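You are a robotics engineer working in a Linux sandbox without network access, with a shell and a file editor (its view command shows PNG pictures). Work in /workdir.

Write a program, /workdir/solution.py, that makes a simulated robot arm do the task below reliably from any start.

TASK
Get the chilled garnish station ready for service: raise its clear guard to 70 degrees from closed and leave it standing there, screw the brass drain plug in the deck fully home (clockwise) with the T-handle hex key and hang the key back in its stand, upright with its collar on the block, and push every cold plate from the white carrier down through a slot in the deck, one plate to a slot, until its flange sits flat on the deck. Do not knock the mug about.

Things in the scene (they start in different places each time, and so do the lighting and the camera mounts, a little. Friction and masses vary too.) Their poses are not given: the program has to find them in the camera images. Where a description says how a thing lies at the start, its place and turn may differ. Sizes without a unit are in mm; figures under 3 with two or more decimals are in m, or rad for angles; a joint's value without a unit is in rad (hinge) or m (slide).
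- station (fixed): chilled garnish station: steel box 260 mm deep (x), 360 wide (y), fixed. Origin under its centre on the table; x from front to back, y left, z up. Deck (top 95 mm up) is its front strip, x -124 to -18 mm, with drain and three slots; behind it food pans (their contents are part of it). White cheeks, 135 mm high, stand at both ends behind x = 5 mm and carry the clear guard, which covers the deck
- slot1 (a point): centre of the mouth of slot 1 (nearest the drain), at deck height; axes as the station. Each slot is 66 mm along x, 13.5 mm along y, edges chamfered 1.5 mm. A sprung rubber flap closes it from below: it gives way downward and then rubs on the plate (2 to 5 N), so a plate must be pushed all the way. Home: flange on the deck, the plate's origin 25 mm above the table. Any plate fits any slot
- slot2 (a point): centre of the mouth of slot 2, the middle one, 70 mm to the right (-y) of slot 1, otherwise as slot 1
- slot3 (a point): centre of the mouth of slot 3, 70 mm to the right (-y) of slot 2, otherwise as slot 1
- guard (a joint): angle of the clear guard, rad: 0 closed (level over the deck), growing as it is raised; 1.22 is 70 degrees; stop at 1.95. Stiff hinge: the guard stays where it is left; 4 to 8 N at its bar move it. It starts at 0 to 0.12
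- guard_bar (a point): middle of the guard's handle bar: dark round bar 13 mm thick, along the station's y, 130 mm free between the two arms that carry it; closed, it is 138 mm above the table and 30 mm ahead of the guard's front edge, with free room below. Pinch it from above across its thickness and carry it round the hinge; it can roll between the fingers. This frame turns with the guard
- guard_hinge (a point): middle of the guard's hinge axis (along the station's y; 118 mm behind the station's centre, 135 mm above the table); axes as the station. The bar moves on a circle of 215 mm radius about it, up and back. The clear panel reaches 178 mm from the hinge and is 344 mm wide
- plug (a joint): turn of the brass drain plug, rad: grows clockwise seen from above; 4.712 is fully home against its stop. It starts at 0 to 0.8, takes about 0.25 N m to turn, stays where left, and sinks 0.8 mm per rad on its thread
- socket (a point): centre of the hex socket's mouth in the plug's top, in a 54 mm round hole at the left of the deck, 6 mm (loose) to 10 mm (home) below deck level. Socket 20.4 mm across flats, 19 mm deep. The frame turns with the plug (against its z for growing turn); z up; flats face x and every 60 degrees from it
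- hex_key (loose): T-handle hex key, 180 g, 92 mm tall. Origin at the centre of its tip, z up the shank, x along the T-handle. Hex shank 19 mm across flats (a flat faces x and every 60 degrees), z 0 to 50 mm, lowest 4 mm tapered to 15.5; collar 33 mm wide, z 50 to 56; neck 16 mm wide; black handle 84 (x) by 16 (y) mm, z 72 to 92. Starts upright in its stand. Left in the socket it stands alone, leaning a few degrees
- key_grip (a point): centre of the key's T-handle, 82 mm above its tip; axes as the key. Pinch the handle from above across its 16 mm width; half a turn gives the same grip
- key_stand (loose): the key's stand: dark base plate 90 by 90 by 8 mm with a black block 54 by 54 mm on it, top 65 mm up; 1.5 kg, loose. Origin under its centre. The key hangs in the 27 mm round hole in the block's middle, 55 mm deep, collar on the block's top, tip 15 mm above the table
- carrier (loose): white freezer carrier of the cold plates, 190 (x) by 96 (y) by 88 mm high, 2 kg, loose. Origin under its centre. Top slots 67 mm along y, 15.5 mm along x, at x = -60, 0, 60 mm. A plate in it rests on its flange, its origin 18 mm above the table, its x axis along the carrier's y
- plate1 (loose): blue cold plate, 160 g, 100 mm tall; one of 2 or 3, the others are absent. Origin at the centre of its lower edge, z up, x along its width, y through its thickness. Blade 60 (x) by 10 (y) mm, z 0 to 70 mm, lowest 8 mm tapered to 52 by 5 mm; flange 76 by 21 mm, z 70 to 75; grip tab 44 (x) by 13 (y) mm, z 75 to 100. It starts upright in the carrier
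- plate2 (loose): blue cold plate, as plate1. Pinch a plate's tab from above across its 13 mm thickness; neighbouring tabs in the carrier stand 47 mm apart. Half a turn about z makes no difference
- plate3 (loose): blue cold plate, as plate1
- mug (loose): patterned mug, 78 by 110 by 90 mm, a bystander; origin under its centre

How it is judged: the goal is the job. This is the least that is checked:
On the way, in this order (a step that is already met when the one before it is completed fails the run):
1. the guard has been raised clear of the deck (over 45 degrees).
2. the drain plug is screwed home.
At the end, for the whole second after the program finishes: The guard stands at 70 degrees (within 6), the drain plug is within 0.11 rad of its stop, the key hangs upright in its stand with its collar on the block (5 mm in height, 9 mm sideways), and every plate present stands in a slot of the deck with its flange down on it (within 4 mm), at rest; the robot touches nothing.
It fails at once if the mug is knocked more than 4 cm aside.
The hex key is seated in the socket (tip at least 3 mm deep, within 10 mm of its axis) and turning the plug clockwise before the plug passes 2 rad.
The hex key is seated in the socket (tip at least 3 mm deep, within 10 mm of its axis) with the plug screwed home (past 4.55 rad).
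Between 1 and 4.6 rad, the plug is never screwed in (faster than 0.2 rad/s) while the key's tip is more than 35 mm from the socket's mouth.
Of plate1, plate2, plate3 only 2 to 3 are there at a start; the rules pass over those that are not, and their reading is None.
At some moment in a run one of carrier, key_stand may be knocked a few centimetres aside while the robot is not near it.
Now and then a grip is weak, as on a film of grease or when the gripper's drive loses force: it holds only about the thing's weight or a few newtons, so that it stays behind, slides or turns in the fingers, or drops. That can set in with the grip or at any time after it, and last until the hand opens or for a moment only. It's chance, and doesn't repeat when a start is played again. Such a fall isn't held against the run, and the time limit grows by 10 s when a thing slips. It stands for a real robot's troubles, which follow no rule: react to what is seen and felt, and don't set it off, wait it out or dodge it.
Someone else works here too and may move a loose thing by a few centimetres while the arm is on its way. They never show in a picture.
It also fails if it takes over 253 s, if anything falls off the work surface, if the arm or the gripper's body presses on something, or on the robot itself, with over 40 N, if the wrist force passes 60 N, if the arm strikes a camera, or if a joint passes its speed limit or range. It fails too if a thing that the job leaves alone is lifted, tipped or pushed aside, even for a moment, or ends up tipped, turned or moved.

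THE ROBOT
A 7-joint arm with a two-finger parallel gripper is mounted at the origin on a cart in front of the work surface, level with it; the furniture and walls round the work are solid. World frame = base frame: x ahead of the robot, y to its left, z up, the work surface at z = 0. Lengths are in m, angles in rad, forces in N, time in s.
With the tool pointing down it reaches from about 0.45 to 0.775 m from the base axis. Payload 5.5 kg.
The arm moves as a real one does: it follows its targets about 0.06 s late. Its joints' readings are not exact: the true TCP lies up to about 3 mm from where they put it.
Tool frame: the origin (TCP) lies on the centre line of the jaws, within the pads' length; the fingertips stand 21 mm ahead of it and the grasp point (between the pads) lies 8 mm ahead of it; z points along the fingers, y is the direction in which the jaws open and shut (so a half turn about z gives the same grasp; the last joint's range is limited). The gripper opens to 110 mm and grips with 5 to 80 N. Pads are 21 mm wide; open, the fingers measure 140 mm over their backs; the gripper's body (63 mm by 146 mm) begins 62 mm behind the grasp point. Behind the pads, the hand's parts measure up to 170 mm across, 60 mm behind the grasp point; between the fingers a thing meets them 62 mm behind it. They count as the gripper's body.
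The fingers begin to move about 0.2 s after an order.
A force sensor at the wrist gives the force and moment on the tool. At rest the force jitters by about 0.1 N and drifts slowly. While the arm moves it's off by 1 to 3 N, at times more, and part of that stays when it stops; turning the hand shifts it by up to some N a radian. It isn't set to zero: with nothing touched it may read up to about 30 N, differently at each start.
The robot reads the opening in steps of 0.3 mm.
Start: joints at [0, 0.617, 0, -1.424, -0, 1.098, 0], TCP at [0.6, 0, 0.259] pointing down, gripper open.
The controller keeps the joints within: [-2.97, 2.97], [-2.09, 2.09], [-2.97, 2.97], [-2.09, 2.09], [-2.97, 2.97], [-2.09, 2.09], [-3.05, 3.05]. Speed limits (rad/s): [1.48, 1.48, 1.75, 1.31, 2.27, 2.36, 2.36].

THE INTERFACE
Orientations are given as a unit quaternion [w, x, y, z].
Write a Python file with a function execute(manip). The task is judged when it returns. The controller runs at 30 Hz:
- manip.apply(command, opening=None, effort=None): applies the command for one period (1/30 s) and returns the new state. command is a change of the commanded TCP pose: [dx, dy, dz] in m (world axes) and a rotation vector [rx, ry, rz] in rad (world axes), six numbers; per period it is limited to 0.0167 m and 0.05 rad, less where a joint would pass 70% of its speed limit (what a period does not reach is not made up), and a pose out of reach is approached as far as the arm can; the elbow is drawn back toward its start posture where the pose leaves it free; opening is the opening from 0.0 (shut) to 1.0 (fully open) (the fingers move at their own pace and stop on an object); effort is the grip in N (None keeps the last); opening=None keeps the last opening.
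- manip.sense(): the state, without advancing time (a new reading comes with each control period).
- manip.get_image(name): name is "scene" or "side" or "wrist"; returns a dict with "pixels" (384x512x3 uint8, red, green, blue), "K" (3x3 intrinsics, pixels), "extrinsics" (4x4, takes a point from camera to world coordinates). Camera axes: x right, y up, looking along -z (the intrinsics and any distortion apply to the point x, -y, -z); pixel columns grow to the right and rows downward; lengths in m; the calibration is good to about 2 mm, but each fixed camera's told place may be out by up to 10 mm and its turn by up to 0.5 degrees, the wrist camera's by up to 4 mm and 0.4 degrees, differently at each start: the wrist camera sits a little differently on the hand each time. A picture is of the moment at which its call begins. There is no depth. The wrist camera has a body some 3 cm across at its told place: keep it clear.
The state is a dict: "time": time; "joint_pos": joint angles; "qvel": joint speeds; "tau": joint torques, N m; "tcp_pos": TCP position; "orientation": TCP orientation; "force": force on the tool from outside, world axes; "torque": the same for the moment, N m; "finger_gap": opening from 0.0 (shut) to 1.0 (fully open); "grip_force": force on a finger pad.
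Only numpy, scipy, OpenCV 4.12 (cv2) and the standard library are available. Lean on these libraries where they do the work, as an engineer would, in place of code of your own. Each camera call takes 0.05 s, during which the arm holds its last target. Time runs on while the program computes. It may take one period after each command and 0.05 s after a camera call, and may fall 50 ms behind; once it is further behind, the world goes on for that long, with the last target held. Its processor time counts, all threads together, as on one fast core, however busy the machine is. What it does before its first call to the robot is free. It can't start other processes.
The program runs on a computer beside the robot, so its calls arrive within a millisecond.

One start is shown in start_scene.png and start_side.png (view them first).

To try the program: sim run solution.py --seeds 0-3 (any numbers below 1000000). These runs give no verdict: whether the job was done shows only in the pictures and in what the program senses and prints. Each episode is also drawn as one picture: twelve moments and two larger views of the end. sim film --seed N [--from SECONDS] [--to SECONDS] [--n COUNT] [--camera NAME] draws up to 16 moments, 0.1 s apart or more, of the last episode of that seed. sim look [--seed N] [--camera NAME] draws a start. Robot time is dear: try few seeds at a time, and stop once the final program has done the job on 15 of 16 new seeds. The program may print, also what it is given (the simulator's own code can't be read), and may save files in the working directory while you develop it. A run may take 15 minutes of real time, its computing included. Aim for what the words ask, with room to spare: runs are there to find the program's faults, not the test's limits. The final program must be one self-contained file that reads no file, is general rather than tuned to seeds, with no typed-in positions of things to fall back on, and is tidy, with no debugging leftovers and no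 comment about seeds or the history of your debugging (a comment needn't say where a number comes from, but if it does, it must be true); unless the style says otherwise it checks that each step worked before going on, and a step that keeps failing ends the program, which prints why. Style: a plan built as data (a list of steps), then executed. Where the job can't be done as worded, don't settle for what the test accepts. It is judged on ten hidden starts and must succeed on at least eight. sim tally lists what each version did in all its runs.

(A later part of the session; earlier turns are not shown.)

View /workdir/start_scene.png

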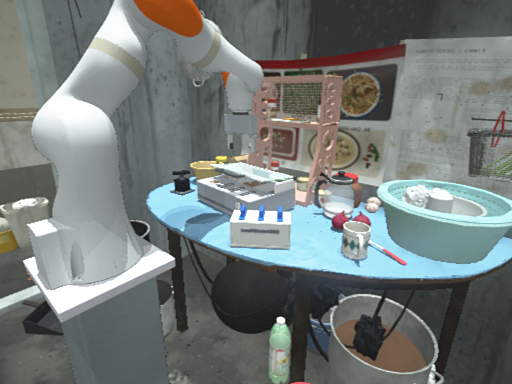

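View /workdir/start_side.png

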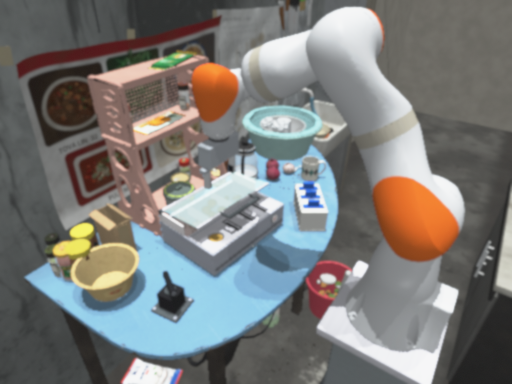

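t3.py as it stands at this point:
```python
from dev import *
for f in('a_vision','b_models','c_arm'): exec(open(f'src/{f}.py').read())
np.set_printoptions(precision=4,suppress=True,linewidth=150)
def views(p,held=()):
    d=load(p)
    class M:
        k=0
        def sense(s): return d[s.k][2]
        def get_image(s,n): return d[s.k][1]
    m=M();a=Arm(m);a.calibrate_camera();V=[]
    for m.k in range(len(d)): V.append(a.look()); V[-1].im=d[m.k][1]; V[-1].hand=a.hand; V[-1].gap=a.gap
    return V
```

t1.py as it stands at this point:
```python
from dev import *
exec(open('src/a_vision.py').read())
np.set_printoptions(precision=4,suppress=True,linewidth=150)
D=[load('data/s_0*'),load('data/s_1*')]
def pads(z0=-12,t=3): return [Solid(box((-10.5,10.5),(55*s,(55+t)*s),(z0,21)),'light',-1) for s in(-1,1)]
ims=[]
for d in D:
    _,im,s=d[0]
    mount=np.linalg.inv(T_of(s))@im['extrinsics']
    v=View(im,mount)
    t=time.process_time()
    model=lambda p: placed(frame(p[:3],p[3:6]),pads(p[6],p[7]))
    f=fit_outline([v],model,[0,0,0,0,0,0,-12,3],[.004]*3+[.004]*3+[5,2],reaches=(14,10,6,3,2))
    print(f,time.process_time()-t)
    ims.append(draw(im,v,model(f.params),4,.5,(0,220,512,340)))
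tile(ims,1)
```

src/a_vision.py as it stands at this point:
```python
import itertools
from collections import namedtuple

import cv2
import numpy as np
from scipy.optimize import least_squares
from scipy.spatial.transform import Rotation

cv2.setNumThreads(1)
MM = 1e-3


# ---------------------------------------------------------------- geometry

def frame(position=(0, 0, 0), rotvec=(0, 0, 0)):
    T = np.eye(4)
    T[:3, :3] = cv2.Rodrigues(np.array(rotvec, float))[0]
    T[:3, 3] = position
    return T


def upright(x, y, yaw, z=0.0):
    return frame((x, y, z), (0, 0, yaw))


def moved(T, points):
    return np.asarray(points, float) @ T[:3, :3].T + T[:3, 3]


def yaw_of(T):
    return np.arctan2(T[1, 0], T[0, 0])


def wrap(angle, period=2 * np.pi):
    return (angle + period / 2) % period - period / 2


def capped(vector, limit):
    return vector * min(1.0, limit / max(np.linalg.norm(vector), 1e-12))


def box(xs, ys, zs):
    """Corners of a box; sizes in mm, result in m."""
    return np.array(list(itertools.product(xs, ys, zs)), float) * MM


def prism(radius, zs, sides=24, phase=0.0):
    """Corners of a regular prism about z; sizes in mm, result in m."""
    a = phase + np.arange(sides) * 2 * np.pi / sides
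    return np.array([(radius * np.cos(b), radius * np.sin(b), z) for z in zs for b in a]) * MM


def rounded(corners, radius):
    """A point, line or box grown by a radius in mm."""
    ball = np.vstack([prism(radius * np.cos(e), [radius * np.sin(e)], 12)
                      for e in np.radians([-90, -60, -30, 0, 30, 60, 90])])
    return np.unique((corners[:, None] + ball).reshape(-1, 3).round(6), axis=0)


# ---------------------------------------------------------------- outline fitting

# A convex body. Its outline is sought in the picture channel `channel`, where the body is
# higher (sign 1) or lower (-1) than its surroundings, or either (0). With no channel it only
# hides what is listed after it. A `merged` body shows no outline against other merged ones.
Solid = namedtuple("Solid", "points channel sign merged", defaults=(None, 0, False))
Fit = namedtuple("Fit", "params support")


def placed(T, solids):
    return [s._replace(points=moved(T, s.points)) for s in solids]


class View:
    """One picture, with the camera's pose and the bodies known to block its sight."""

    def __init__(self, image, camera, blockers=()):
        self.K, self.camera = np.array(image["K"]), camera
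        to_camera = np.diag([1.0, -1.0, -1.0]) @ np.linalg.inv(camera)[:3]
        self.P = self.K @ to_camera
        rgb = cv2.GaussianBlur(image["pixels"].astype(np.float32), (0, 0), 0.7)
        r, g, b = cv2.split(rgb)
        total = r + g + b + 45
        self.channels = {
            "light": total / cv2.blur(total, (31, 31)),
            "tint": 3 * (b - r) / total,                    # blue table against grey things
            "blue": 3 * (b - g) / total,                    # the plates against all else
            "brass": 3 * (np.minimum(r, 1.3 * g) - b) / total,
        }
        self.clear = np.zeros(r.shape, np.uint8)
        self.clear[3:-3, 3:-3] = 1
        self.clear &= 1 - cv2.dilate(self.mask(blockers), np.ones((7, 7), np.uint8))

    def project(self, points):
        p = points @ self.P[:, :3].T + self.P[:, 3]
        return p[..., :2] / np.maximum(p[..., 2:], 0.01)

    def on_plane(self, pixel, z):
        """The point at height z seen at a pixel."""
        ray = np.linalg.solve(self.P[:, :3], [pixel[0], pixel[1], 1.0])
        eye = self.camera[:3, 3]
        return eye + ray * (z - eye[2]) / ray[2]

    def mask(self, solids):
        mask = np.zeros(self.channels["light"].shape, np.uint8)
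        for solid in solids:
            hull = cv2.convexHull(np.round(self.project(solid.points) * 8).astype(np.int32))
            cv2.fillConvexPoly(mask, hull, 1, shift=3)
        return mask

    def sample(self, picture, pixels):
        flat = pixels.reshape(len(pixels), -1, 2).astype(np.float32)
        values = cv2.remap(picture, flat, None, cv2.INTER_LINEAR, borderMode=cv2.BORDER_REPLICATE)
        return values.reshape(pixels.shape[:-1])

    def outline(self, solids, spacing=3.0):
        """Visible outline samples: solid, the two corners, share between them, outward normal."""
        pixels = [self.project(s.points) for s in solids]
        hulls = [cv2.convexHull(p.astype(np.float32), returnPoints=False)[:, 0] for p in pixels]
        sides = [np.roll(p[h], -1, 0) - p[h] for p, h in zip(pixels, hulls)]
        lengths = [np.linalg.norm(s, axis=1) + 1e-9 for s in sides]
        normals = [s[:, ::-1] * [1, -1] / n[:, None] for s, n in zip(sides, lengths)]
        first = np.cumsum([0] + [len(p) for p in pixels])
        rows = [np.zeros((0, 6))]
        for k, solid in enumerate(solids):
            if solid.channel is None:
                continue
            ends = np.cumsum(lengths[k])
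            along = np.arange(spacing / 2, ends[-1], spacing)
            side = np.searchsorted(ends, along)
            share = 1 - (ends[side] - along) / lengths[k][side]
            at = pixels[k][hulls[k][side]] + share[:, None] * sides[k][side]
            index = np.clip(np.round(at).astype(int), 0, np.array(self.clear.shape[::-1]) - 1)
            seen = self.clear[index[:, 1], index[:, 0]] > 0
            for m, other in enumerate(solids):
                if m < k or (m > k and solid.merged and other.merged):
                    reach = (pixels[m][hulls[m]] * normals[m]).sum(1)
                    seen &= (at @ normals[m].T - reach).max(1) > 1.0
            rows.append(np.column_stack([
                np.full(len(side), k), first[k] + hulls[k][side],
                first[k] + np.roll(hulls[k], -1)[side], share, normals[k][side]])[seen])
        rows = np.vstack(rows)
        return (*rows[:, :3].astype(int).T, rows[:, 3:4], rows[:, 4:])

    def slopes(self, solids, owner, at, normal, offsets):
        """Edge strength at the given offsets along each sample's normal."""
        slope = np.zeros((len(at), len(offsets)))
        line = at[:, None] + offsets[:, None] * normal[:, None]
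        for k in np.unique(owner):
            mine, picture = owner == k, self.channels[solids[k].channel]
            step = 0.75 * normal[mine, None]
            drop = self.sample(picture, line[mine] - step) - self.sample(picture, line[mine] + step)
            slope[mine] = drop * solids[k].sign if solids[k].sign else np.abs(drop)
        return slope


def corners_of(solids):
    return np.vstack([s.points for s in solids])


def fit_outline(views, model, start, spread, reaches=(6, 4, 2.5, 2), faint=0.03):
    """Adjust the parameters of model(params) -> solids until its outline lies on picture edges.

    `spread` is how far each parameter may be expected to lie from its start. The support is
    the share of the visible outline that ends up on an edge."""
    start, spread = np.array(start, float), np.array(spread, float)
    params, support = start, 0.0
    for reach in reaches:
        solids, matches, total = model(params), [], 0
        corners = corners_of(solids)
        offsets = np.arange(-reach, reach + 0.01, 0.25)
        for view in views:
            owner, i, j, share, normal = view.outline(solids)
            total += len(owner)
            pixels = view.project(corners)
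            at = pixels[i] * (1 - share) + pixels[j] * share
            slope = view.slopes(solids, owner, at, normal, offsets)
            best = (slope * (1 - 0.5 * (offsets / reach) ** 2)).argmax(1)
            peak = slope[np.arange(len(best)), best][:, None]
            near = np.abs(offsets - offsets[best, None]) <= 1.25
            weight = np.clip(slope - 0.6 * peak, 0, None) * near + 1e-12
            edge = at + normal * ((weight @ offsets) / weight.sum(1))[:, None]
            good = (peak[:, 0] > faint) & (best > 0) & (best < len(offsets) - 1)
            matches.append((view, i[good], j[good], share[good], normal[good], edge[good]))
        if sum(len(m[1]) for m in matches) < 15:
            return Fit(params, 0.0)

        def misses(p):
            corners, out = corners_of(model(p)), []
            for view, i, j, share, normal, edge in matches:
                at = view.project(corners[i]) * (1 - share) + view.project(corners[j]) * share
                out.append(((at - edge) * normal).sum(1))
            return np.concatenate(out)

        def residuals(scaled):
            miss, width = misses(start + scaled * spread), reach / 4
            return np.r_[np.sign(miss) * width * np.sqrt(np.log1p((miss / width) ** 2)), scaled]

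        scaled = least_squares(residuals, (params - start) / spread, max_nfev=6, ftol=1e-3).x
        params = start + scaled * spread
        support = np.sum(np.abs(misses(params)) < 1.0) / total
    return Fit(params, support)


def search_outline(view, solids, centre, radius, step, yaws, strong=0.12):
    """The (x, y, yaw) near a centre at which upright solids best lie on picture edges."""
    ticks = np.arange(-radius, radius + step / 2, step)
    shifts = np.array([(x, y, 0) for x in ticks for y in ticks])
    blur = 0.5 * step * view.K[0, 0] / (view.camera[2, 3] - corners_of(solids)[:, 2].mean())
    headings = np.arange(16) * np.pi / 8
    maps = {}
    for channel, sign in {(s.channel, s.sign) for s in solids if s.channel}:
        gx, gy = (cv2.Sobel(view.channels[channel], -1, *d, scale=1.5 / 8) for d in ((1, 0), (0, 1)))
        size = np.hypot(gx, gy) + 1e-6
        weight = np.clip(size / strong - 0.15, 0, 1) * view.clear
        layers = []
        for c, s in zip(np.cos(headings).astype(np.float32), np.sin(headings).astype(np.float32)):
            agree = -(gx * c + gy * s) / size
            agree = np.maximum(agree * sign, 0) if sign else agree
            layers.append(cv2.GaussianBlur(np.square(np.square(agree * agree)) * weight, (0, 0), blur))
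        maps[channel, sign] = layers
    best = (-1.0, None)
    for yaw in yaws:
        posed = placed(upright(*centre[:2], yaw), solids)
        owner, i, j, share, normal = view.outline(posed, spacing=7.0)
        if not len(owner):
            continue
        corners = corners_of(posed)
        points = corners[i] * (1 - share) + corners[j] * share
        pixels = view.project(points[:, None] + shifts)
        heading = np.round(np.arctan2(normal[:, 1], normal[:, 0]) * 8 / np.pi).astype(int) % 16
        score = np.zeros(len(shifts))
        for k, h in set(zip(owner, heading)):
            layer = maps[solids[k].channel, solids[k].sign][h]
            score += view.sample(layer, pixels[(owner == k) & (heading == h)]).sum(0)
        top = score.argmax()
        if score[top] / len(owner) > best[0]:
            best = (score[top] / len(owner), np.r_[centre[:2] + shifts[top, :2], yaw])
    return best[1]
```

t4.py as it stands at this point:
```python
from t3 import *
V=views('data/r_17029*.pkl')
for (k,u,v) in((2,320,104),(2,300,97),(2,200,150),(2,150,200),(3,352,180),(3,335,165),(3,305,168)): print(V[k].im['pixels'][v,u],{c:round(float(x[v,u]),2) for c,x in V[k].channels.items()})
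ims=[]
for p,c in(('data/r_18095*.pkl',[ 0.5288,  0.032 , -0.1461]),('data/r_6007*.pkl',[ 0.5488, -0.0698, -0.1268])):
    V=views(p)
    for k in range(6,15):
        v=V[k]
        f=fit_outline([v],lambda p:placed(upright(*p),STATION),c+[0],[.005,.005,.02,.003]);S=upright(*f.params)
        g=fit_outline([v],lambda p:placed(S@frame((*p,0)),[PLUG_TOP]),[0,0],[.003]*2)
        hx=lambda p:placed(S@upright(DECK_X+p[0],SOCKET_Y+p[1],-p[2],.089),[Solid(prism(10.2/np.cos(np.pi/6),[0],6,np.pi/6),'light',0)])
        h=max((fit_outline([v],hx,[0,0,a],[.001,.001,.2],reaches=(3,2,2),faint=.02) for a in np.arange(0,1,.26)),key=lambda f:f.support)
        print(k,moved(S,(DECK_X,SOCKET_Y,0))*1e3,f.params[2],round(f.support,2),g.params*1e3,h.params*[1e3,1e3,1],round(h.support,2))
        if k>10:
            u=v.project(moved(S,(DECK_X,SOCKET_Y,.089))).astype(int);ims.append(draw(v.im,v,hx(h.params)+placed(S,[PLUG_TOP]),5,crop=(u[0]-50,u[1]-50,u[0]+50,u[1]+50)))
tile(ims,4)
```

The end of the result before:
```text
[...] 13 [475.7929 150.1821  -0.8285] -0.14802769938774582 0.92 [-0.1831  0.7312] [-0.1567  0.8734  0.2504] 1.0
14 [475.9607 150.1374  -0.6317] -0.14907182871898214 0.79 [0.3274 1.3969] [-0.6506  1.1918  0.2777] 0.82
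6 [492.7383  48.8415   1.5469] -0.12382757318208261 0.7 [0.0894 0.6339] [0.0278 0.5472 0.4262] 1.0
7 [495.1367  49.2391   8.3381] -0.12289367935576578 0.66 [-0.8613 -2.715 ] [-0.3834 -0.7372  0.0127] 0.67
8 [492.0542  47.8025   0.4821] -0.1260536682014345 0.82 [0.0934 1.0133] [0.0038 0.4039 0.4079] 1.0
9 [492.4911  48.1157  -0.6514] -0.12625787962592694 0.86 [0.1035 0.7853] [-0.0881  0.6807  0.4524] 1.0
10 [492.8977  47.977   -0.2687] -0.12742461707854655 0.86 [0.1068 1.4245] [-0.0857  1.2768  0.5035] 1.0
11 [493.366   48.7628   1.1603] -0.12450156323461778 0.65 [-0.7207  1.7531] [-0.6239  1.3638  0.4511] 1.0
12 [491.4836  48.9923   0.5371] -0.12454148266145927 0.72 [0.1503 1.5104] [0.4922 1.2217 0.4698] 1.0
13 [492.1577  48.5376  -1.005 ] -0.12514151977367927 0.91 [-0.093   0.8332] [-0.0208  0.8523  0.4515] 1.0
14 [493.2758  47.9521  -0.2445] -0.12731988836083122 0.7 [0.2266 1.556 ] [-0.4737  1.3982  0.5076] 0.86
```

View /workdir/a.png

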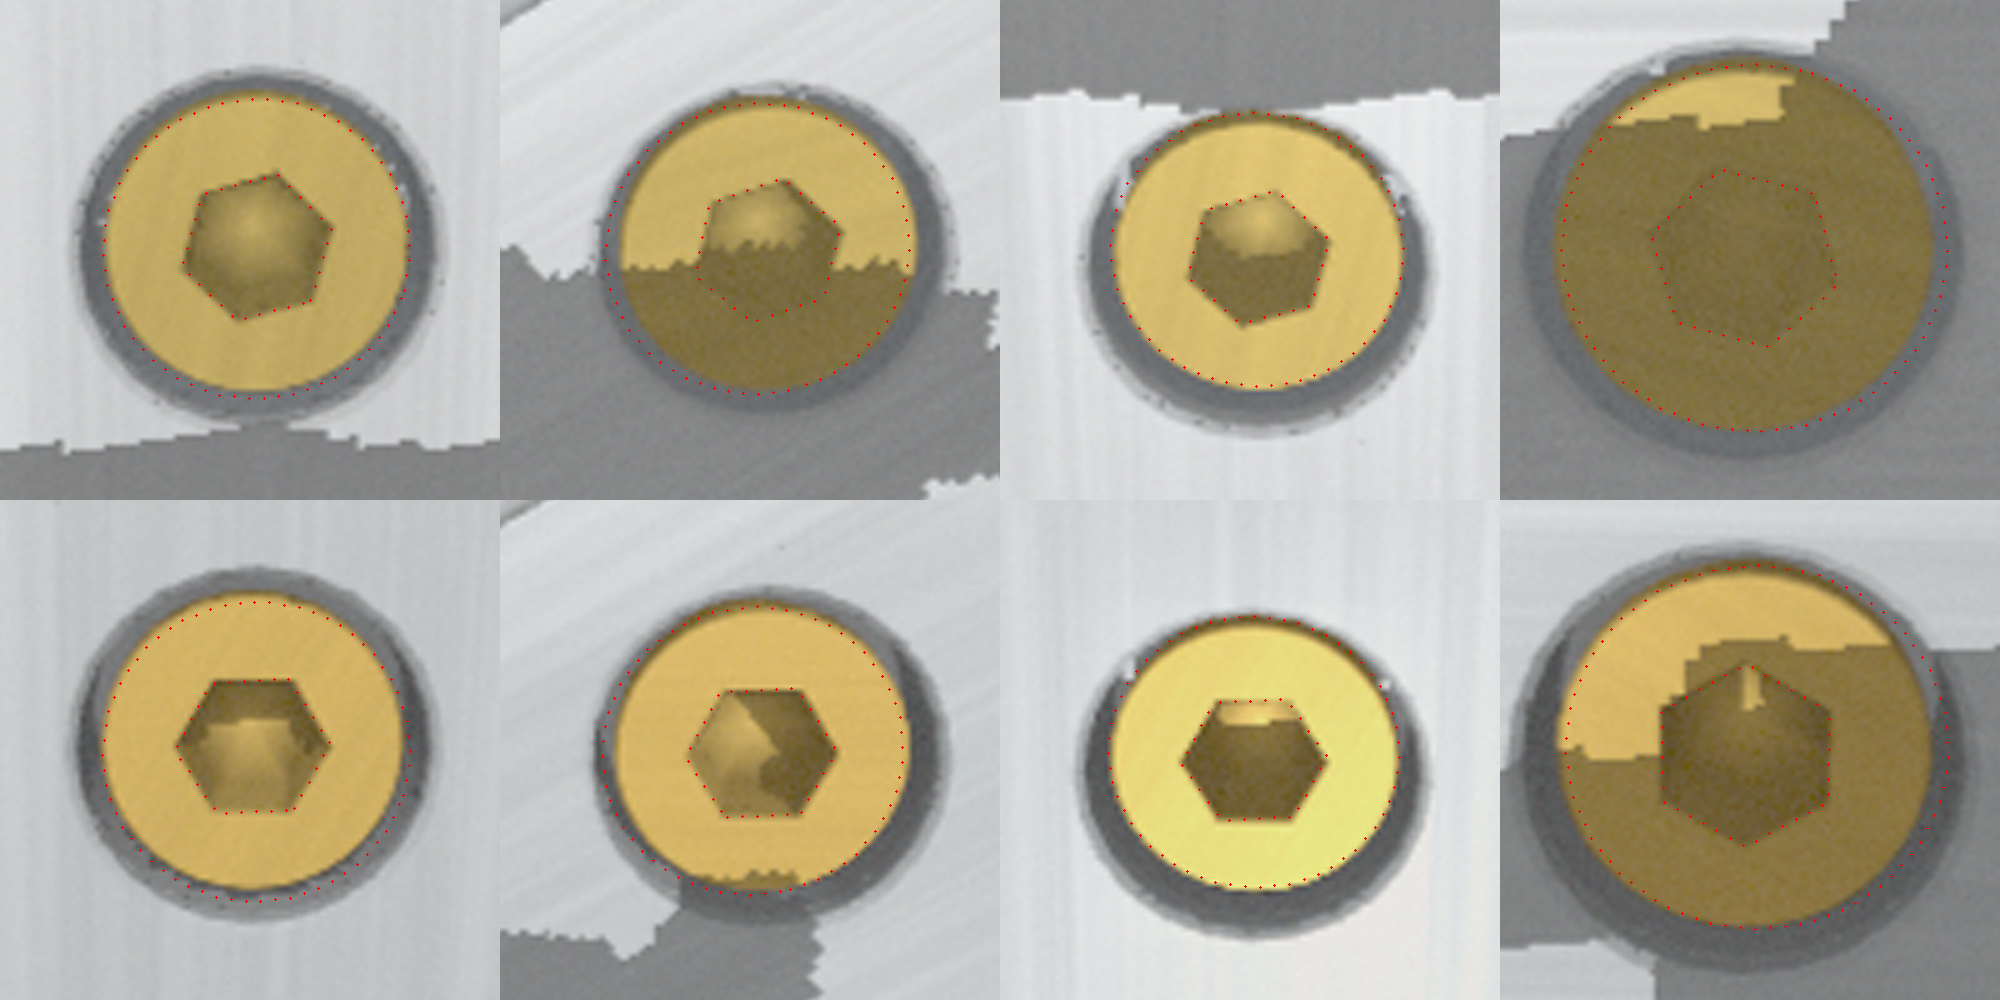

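```bash
cd /workdir; python3 - <<'E'
s=open('src/a_vision.py').read()
s=s.replace('''        def residuals(scaled):
            miss, width = misses(start + scaled * spread), reach / 4
            return np.r_[np.sign(miss) * width * np.sqrt(np.log1p((miss / width) ** 2)), scaled]

        scaled = least_squares(residuals, (params - start) / spread, max_nfev=6, ftol=1e-3).x
        params = start + scaled * spread
''','''        def residuals(step):
            p, width = params + step * spread, reach / 3
            miss = misses(p)
            return np.r_[np.sign(miss) * width * np.sqrt(np.log1p((miss / width) ** 2)),
                         (p - start) / spread]

        params = params + spread * least_squares(residuals, 0 * start, max_nfev=8, ftol=1e-4).x
''')
open('src/a_vision.py','w').write(s)
E
cat > t4.py <<'E'
from t3 import *
ims=[]
def handle(L=42,w=8,r=4,z0=72): return Solid(rounded(box((-L+r,L-r),(-w+r,w-r),(z0+r,92-r)),r),'light',-1)
for p,c,pl in(('data/r_18095*.pkl',[0.4377, -0.295],0),('data/r_6007*.pkl',[0.4874, -0.3734],0)):
    V=views(p)
    v=V[17]
    st=[Solid(box((-27,27),(-27,27),(8,65)),'light',-1),STAND_BASE]
    s=search_outline(v,st,np.array(c),.03,.004,np.arange(0,np.pi/2,.1))
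    k=search_outline(v,placed(frame((0,0,.015)),[handle()]),s[:2],.006,.002,np.arange(0,np.pi,.06));print(s,k)
    model=lambda p:placed(upright(*p[3:6],.015),[handle(*p[6:8])])+placed(upright(*p[:3]),st)
    for vs in ([V[17]],[V[18]],V[17:19]):
        f=fit_outline(vs,model,[*s,*k,42,8],[.004,.004,.05]*2+[2,1]);print(f)
    for v in V[17:19]:
        u=v.project(np.r_[s[:2],.06]).astype(int);ims.append(draw(v.im,v,model(f.params),3,.45,crop=(u[0]-100,u[1]-100,u[0]+100,u[1]+100)))
    v=V[15]
    n,lab,stt,cc=cv2.connectedComponentsWithStats(((v.channels['blue']>.4)&(v.clear>0)).astype(np.uint8))
    sol=[]
    for i in range(1,n):
        if stt[i,4]<200: continue
        c0=search_outline(v,placed(frame((0,0,.018)),PLATE),v.on_plane(cc[i],.1),.009,.003,np.arange(0,np.pi,.1))
        for vs in ([V[15]],[V[16]],V[15:17]):
            f=fit_outline(vs,lambda p:placed(upright(*p),PLATE),[*c0,.018],[.004,.004,.05,.003]);print('  plate',f)
        sol+=placed(upright(*f.params),PLATE)
    v=V[16];ims.append(draw(v.im,v,sol,3,.8,crop=(120,100,320,300)))
tile(ims,3)
E
python3 t4.py
```

View /workdir/a.png

```text
[ 0.4277 -0.293   1.4   ] [ 0.4297 -0.293   1.86  ]
Fit(params=array([ 0.4297, -0.2924,  1.4129,  0.4299, -0.2922,  1.8745, 42.    ,  8.    ]), support=np.float64(0.6336206896551724))
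Fit(params=array([ 0.4289, -0.2928,  1.4237,  0.4307, -0.2921,  1.8716, 42.    ,  8.    ]), support=np.float64(0.6772908366533864))
Fit(params=array([ 0.4292, -0.2927,  1.4266,  0.43  , -0.2922,  1.8723, 42.    ,  8.    ]), support=np.float64(0.6301652892561983))
  plate Fit(params=array([0.5629, 0.3572, 1.7092, 0.0123]), support=np.float64(0.9672131147540983))
  plate Fit(params=array([0.5623, 0.3571, 1.7075, 0.0124]), support=np.float64(0.9901960784313726))
  plate Fit(params=array([0.5625, 0.3571, 1.7076, 0.0126]), support=np.float64(0.9815950920245399))
  plate Fit(params=array([0.4409, 0.3405, 1.7068, 0.0117]), support=np.float64(0.5866666666666667))
  plate Fit(params=array([0.44  , 0.3405, 1.7122, 0.0132]), support=np.float64(0.7887323943661971))
  plate Fit(params=array([0.4415, 0.3407, 1.7118, 0.015 ]), support=np.float64(0.6802721088435374))
[ 0.4814 -0.3754  1.    ] [ 0.4814 -0.3754  0.12  ]
Fit(params=array([ 0.4822, -0.3751,  1.0303,  0.482 , -0.3752,  0.0984, 42.    ,  8.    ]), support=np.float64(0.7866108786610879))
Fit(params=array([ 0.482 , -0.3751,  1.0413,  0.485 , -0.3751,  0.0962, 42.    ,  8.    ]), support=np.float64(0.7236363636363636))
Fit(params=array([ 0.4821, -0.3751,  1.0396,  0.4822, -0.3753,  0.0964, 42.    ,  8.    ]), support=np.float64(0.7307692307692307))
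  plate Fit(params=array([0.4858, 0.2554, 1.9533, 0.0127]), support=np.float64(0.8852459016393442))
  plate Fit(params=array([0.4853, 0.2557, 1.9499, 0.0125]), support=np.float64(0.99))
  plate Fit(params=array([0.4854, 0.2555, 1.9495, 0.0128]), support=np.float64(0.9875776397515528))
  plate Fit(params=array([0.4294, 0.2319, 1.9471, 0.0126]), support=np.float64(0.8947368421052632))
  plate Fit(params=array([0.4283, 0.2321, 1.9487, 0.0124]), support=np.float64(0.5729166666666666))
  plate Fit(params=array([0.4291, 0.2322, 1.9523, 0.0122]), support=np.float64(0.5194805194805194))
  plate Fit(params=array([0.3722, 0.2094, 1.9538, 0.0122]), support=np.float64(0.581081081081081))
  plate Fit(params=array([0.3714, 0.2095, 1.9486, 0.0135]), support=np.float64(0.6538461538461539))
  plate Fit(params=array([0.3726, 0.2097, 1.9518, 0.0152]), support=np.float64(0.5974025974025974))
```

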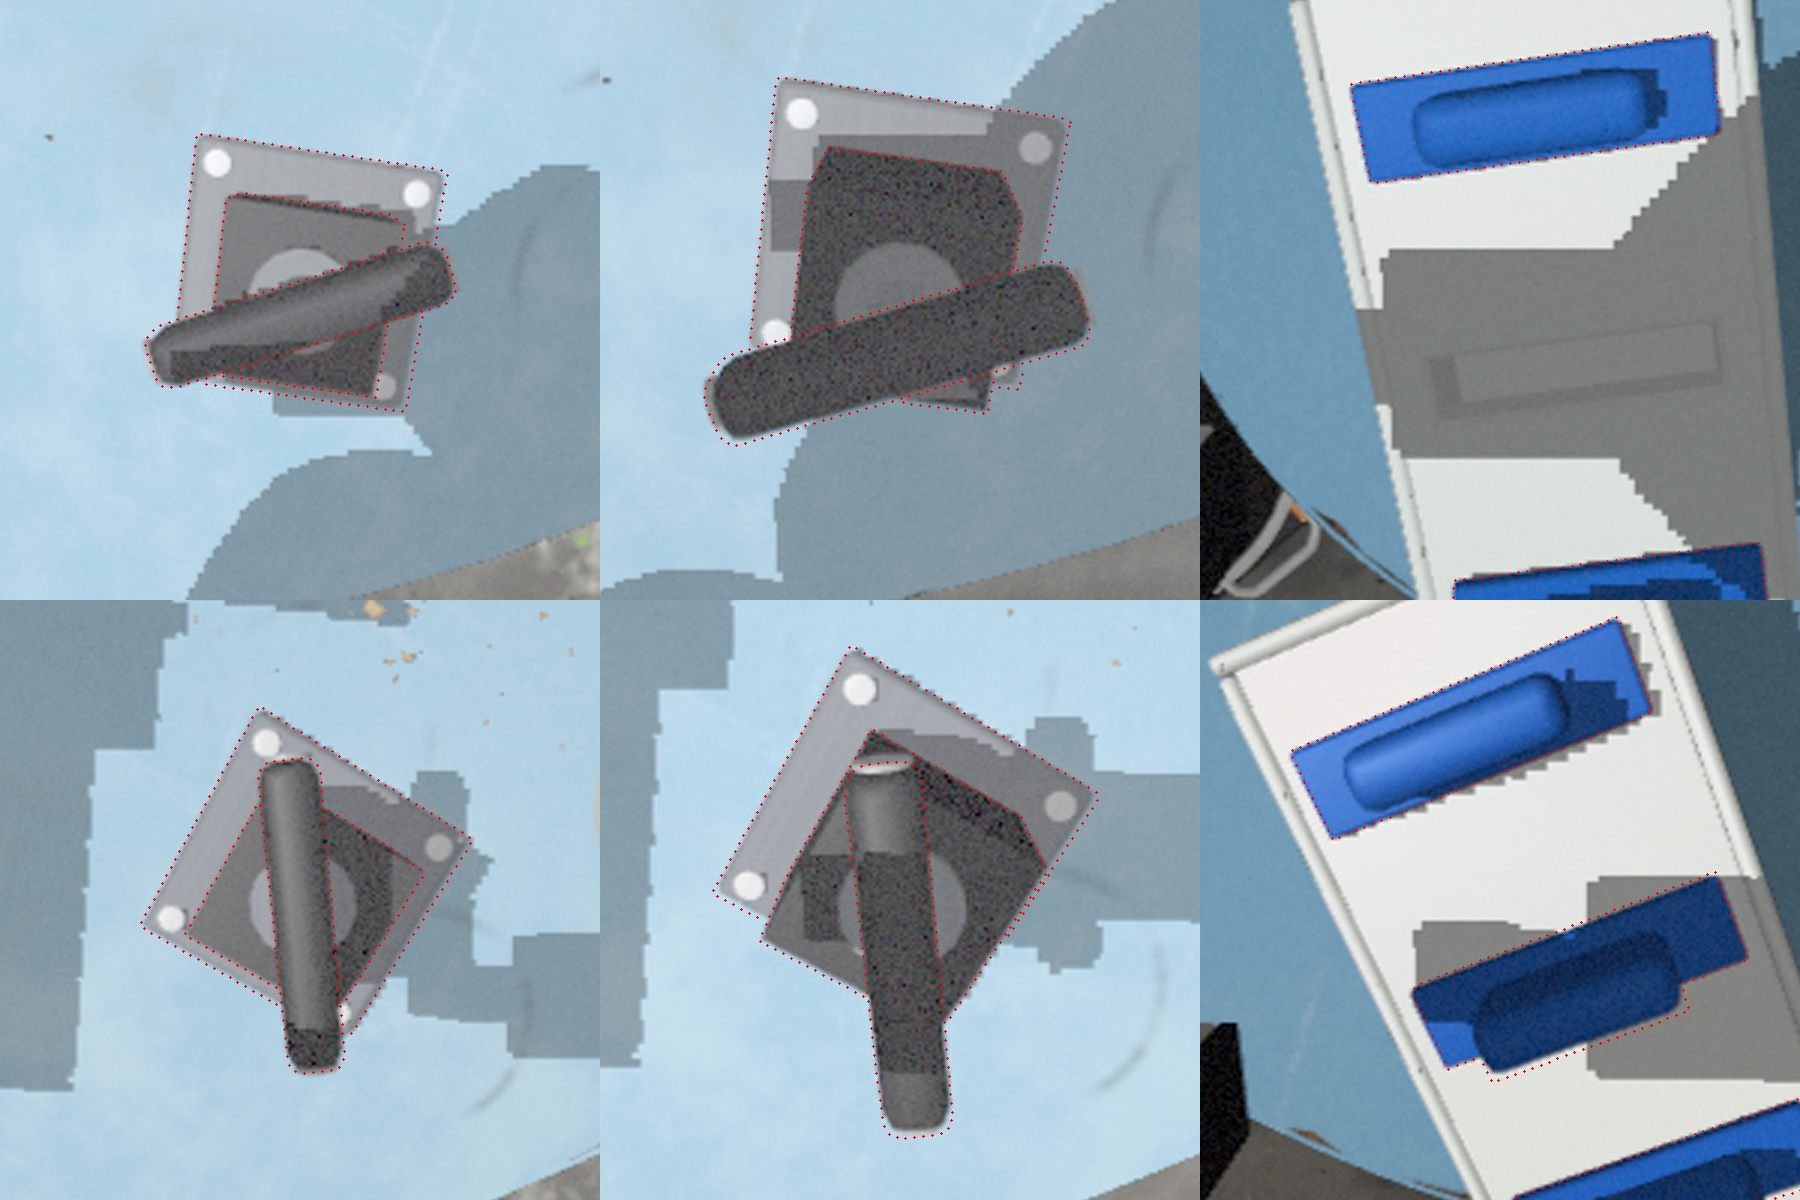

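```bash
cd /workdir; python3 - <<'E'
s=open('src/a_vision.py').read()
s=s.replace("return np.unique((corners[:, None] + ball).reshape(-1, 3).round(6), axis=0)","return (corners[:, None] + ball).reshape(-1, 3)")
open('src/a_vision.py','w').write(s)
E
cat > t4.py <<'E'
from t3 import *
ims=[]
def key(L,w,r,rc): return [Solid(rounded(box((-L+r,L-r),(-w+r,w-r),(72+r,92-r)),r),'light',-1),Solid(prism(8,[56,72])),Solid(prism(rc,[50,56]),'light',1)]
def st(b,c): return [Solid(box((-b,b),(-b,b),(8,65)),'light',-1),Solid(box((-c,c),(-c,c),(0,8)),'tint',-1)]
def plate(a,b,h,L,w,r): return [Solid(rounded(box((-L+r,L-r),(-w+r,w-r),(75,100-r)),r),'blue',1,True),Solid(box((-a,a),(-b,b),(70,h)),'blue',1,True)]
for p,s,k,pls in(('data/r_18095*.pkl',[0.4292, -0.2927,  1.4266],[0.43  , -0.2922,  1.8723],[[0.5625, 0.3571, 1.7076],[0.4409, 0.3405, 1.7068]]),('data/r_6007*.pkl',[0.4821, -0.3751,  1.0396],[0.4822, -0.3753,  0.0964],[[0.4854, 0.2555, 1.9495],[0.4294, 0.2319, 1.9471],[0.3722, 0.2094, 1.9538]])):
    V=views(p)
    model=lambda p:placed(upright(*p[3:6],.015),key(*p[6:10]))+placed(upright(*p[:3]),st(*p[10:]))
    f=fit_outline(V[17:19],model,[*s,*k,41,8,6,16.5,27,44],[.004,.004,.05]*2+[2]*6,reaches=(3,2,2));print(f)
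    for v in V[17:19]:
        u=v.project(np.r_[s[:2],.06]).astype(int);ims.append(draw(v.im,v,model(f.params),3,.45,crop=(u[0]-100,u[1]-100,u[0]+100,u[1]+100)))
    n=len(pls)
    model=lambda p:sum((placed(upright(*p[7+3*i:10+3*i],p[6]),plate(*p[:6])) for i in range(n)),[])
    f=fit_outline([V[2],V[15],V[16]],model,[37,10,75,22,6.5,4,.018,*np.ravel(pls)],[1]*6+[.002]+[.004,.004,.05]*n,reaches=(3,2,2));print(f)
    v=V[16];ims.append(draw(v.im,v,model(f.params),3,.8,crop=(120,100,320,300)))
tile(ims,3)
E
python3 t4.py
```

```text
Fit(params=array([ 0.4297, -0.2923,  1.4194,  0.43  , -0.2923,  1.8731, 42.6724,  8.2776,  6.9286, 15.8781, 26.7567, 43.9042]), support=np.float64(0.9152215799614644))
Fit(params=array([37.6419, 10.0768, 73.1367, 21.8727,  5.1781,  4.5222,  0.0166,  0.5624,  0.3571,  1.7075,  0.4426,  0.3408,  1.7106]), support=np.float64(0.9714285714285714))
Fit(params=array([ 0.4826, -0.3751,  1.0456,  0.4824, -0.3752,  0.0971, 41.792 ,  7.9665,  5.9311, 16.009 , 26.7395, 44.0011]), support=np.float64(0.9330855018587361))
Fit(params=array([37.5223, 10.0096, 72.7081, 21.3826,  4.9997,  4.2243,  0.0176,  0.4854,  0.2552,  1.9497,  0.4303,  0.2322,  1.9478,  0.3742,  0.2102,
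        1.9493]), support=np.float64(0.9936204146730463))
```

```bash
cd /workdir; cat > t5.py <<'E'
from t3 import *
for p in ('data/r_18095*.pkl','data/r_6007*.pkl'):
    d=[x[2] for k,x in enumerate(load(p)) if k!=6]
    A=np.vstack([np.c_[np.eye(3),T_of(s)[:3,:3]][:2] for s in d]); y=np.concatenate([s['force'][:2] for s in d])
    x=np.linalg.lstsq(A,y,rcond=1e-2)[0];print(x,(y-A@x).round(1))
    print(np.array([s['force'][2] for s in d]).round(1)); print(np.array([s['torque'][2] for s in d]).round(2))
    st=pickle.load(open(glob.glob(p.replace('pkl','st'))[0],'rb'))
    print([ (round(s['time'],2),round(s['finger_gap']*110,1),round(s['grip_force'],1)) for c,s in st if 11.6<s['time']<13.1][::2])
    print([ (round(s['time'],2),round(s['finger_gap']*110,1)) for c,s in st if 21<s['time']<24][::3])
E
python3 t5.py
```

```text
[ 8.8159 14.9289  0.     -0.7497  3.9619  0.0002] [ 0.  -0.1  0.  -0.   0.  -0.1  0.  -0.  -0.2 -0.2  0.1  0.  -0.  -0.   0.1  0.   0.1 -0.1 -0.1  0.3  0.  -0.1 -0.1  0.1  0.1 -0.1  0.   0.2  0.
  0.1 -0.  -0.  -0.1  0.1 -0.   0.1]
[-31.5 -31.7 -31.6 -31.7 -31.4 -31.6 -31.6 -31.5 -31.4 -31.5 -31.6 -31.5 -31.4 -31.4 -31.5 -31.4 -31.4 -31.3]
[ 0.04  0.05  0.04  0.05  0.02  0.17  0.16  0.02  0.01  0.02  0.16  0.07 -0.17  0.02  0.04  0.04  0.04  0.05]
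[(11.63, 26.1, 0.0), (11.7, 26.1, 0.0), (11.77, 26.1, 0.0), (11.83, 26.1, 0.0), (11.9, 26.1, 0.0), (11.97, 26.1, 0.0), (12.03, 26.1, 0.0), (12.1, 26.1, 0.0), (12.17, 26.1, 0.0), (12.23, 26.1, 0.0), (12.3, 26.1, 0.0), (12.37, 26.1, 0.0), (12.43, 26.1, 0.0), (12.5, 26.1, 0.0), (12.57, 26.1, 0.0), (12.63, 26.1, 0.0), (12.7, 26.1, 0.0), (12.77, 26.1, 0.0), (12.83, 12.5, 24.5), (12.9, 12.5, 25.0), (12.97, 12.5, 25.0), (13.03, 12.5, 25.0)]
[(21.03, 105.5), (21.13, 109.4), (21.23, 110.0), (21.33, 110.0), (21.43, 110.0), (21.53, 110.0), (21.63, 110.0), (21.73, 110.0), (21.83, 110.0), (21.93, 110.0), (22.03, 110.0), (22.13, 110.0), (22.23, 110.0), (22.33, 110.0), (22.43, 110.0), (22.53, 110.0), (22.68, 110.0), (22.78, 110.0), (22.88, 110.0), (22.98, 110.0), (23.08, 110.0), (23.18, 110.0), (23.28, 110.0), (23.38, 110.0), (23.48, 110.0), (23.58, 110.0), (23.68, 110.0), (23.78, 110.0), (23.93, 110.0)]
[-1.5638 -6.593   0.     -0.8377 -0.4315 -0.0001] [ 0.   0.1 -0.  -0.   0.1 -0.1  0.2  0.  -0.  -0.1 -0.   0.  -0.1  0.1  0.1 -0.1  0.   0.2  0.  -0.2 -0.1 -0.1 -0.   0.   0.   0.  -0.  -0.1  0.1
  0.1 -0.2  0.2 -0.1  0.1 -0.1 -0. ]
[-27.  -26.9 -26.9 -27.1 -26.9 -26.9 -27.1 -26.9 -26.8 -26.8 -26.9 -27.  -27.1 -26.9 -27.  -26.8 -26.9 -27. ]
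[-0.   -0.    0.   -0.   -0.01 -0.12 -0.12 -0.01 -0.01 -0.01  0.09  0.04 -0.12 -0.01 -0.    0.   -0.   -0.  ]
[(11.62, 26.1, 0.0), (11.68, 26.1, 0.0), (11.75, 26.1, 0.0), (11.82, 26.1, 0.0), (11.88, 26.1, 0.0), (11.95, 26.1, 0.0), (12.02, 26.1, 0.0), (12.08, 26.1, 0.0), (12.15, 26.1, 0.0), (12.22, 26.1, 0.0), (12.28, 26.1, 0.0), (12.35, 26.1, 0.0), (12.42, 21.1, 0.0), (12.48, 12.5, 25.0), (12.55, 12.5, 25.0), (12.62, 12.5, 25.0), (12.68, 12.5, 25.0), (12.75, 12.5, 25.0), (12.82, 12.5, 25.0), (12.88, 12.5, 25.0), (12.95, 12.5, 25.0), (13.02, 12.5, 25.0), (13.08, 12.5, 25.0)]
[(21.02, 110.0), (21.12, 110.0), (21.22, 110.0), (21.32, 110.0), (21.42, 110.0), (21.52, 110.0), (21.62, 110.0), (21.72, 110.0), (21.82, 110.0), (21.92, 110.0), (22.02, 110.0), (22.12, 110.0), (22.27, 110.0), (22.37, 110.0), (22.47, 110.0), (22.57, 110.0), (22.67, 110.0), (22.77, 110.0), (22.87, 110.0), (22.97, 110.0), (23.07, 110.0), (23.17, 110.0), (23.27, 110.0), (23.37, 110.0), (23.52, 110.0), (23.62, 110.0), (23.72, 110.0), (23.82, 110.0), (23.92, 110.0)]
```

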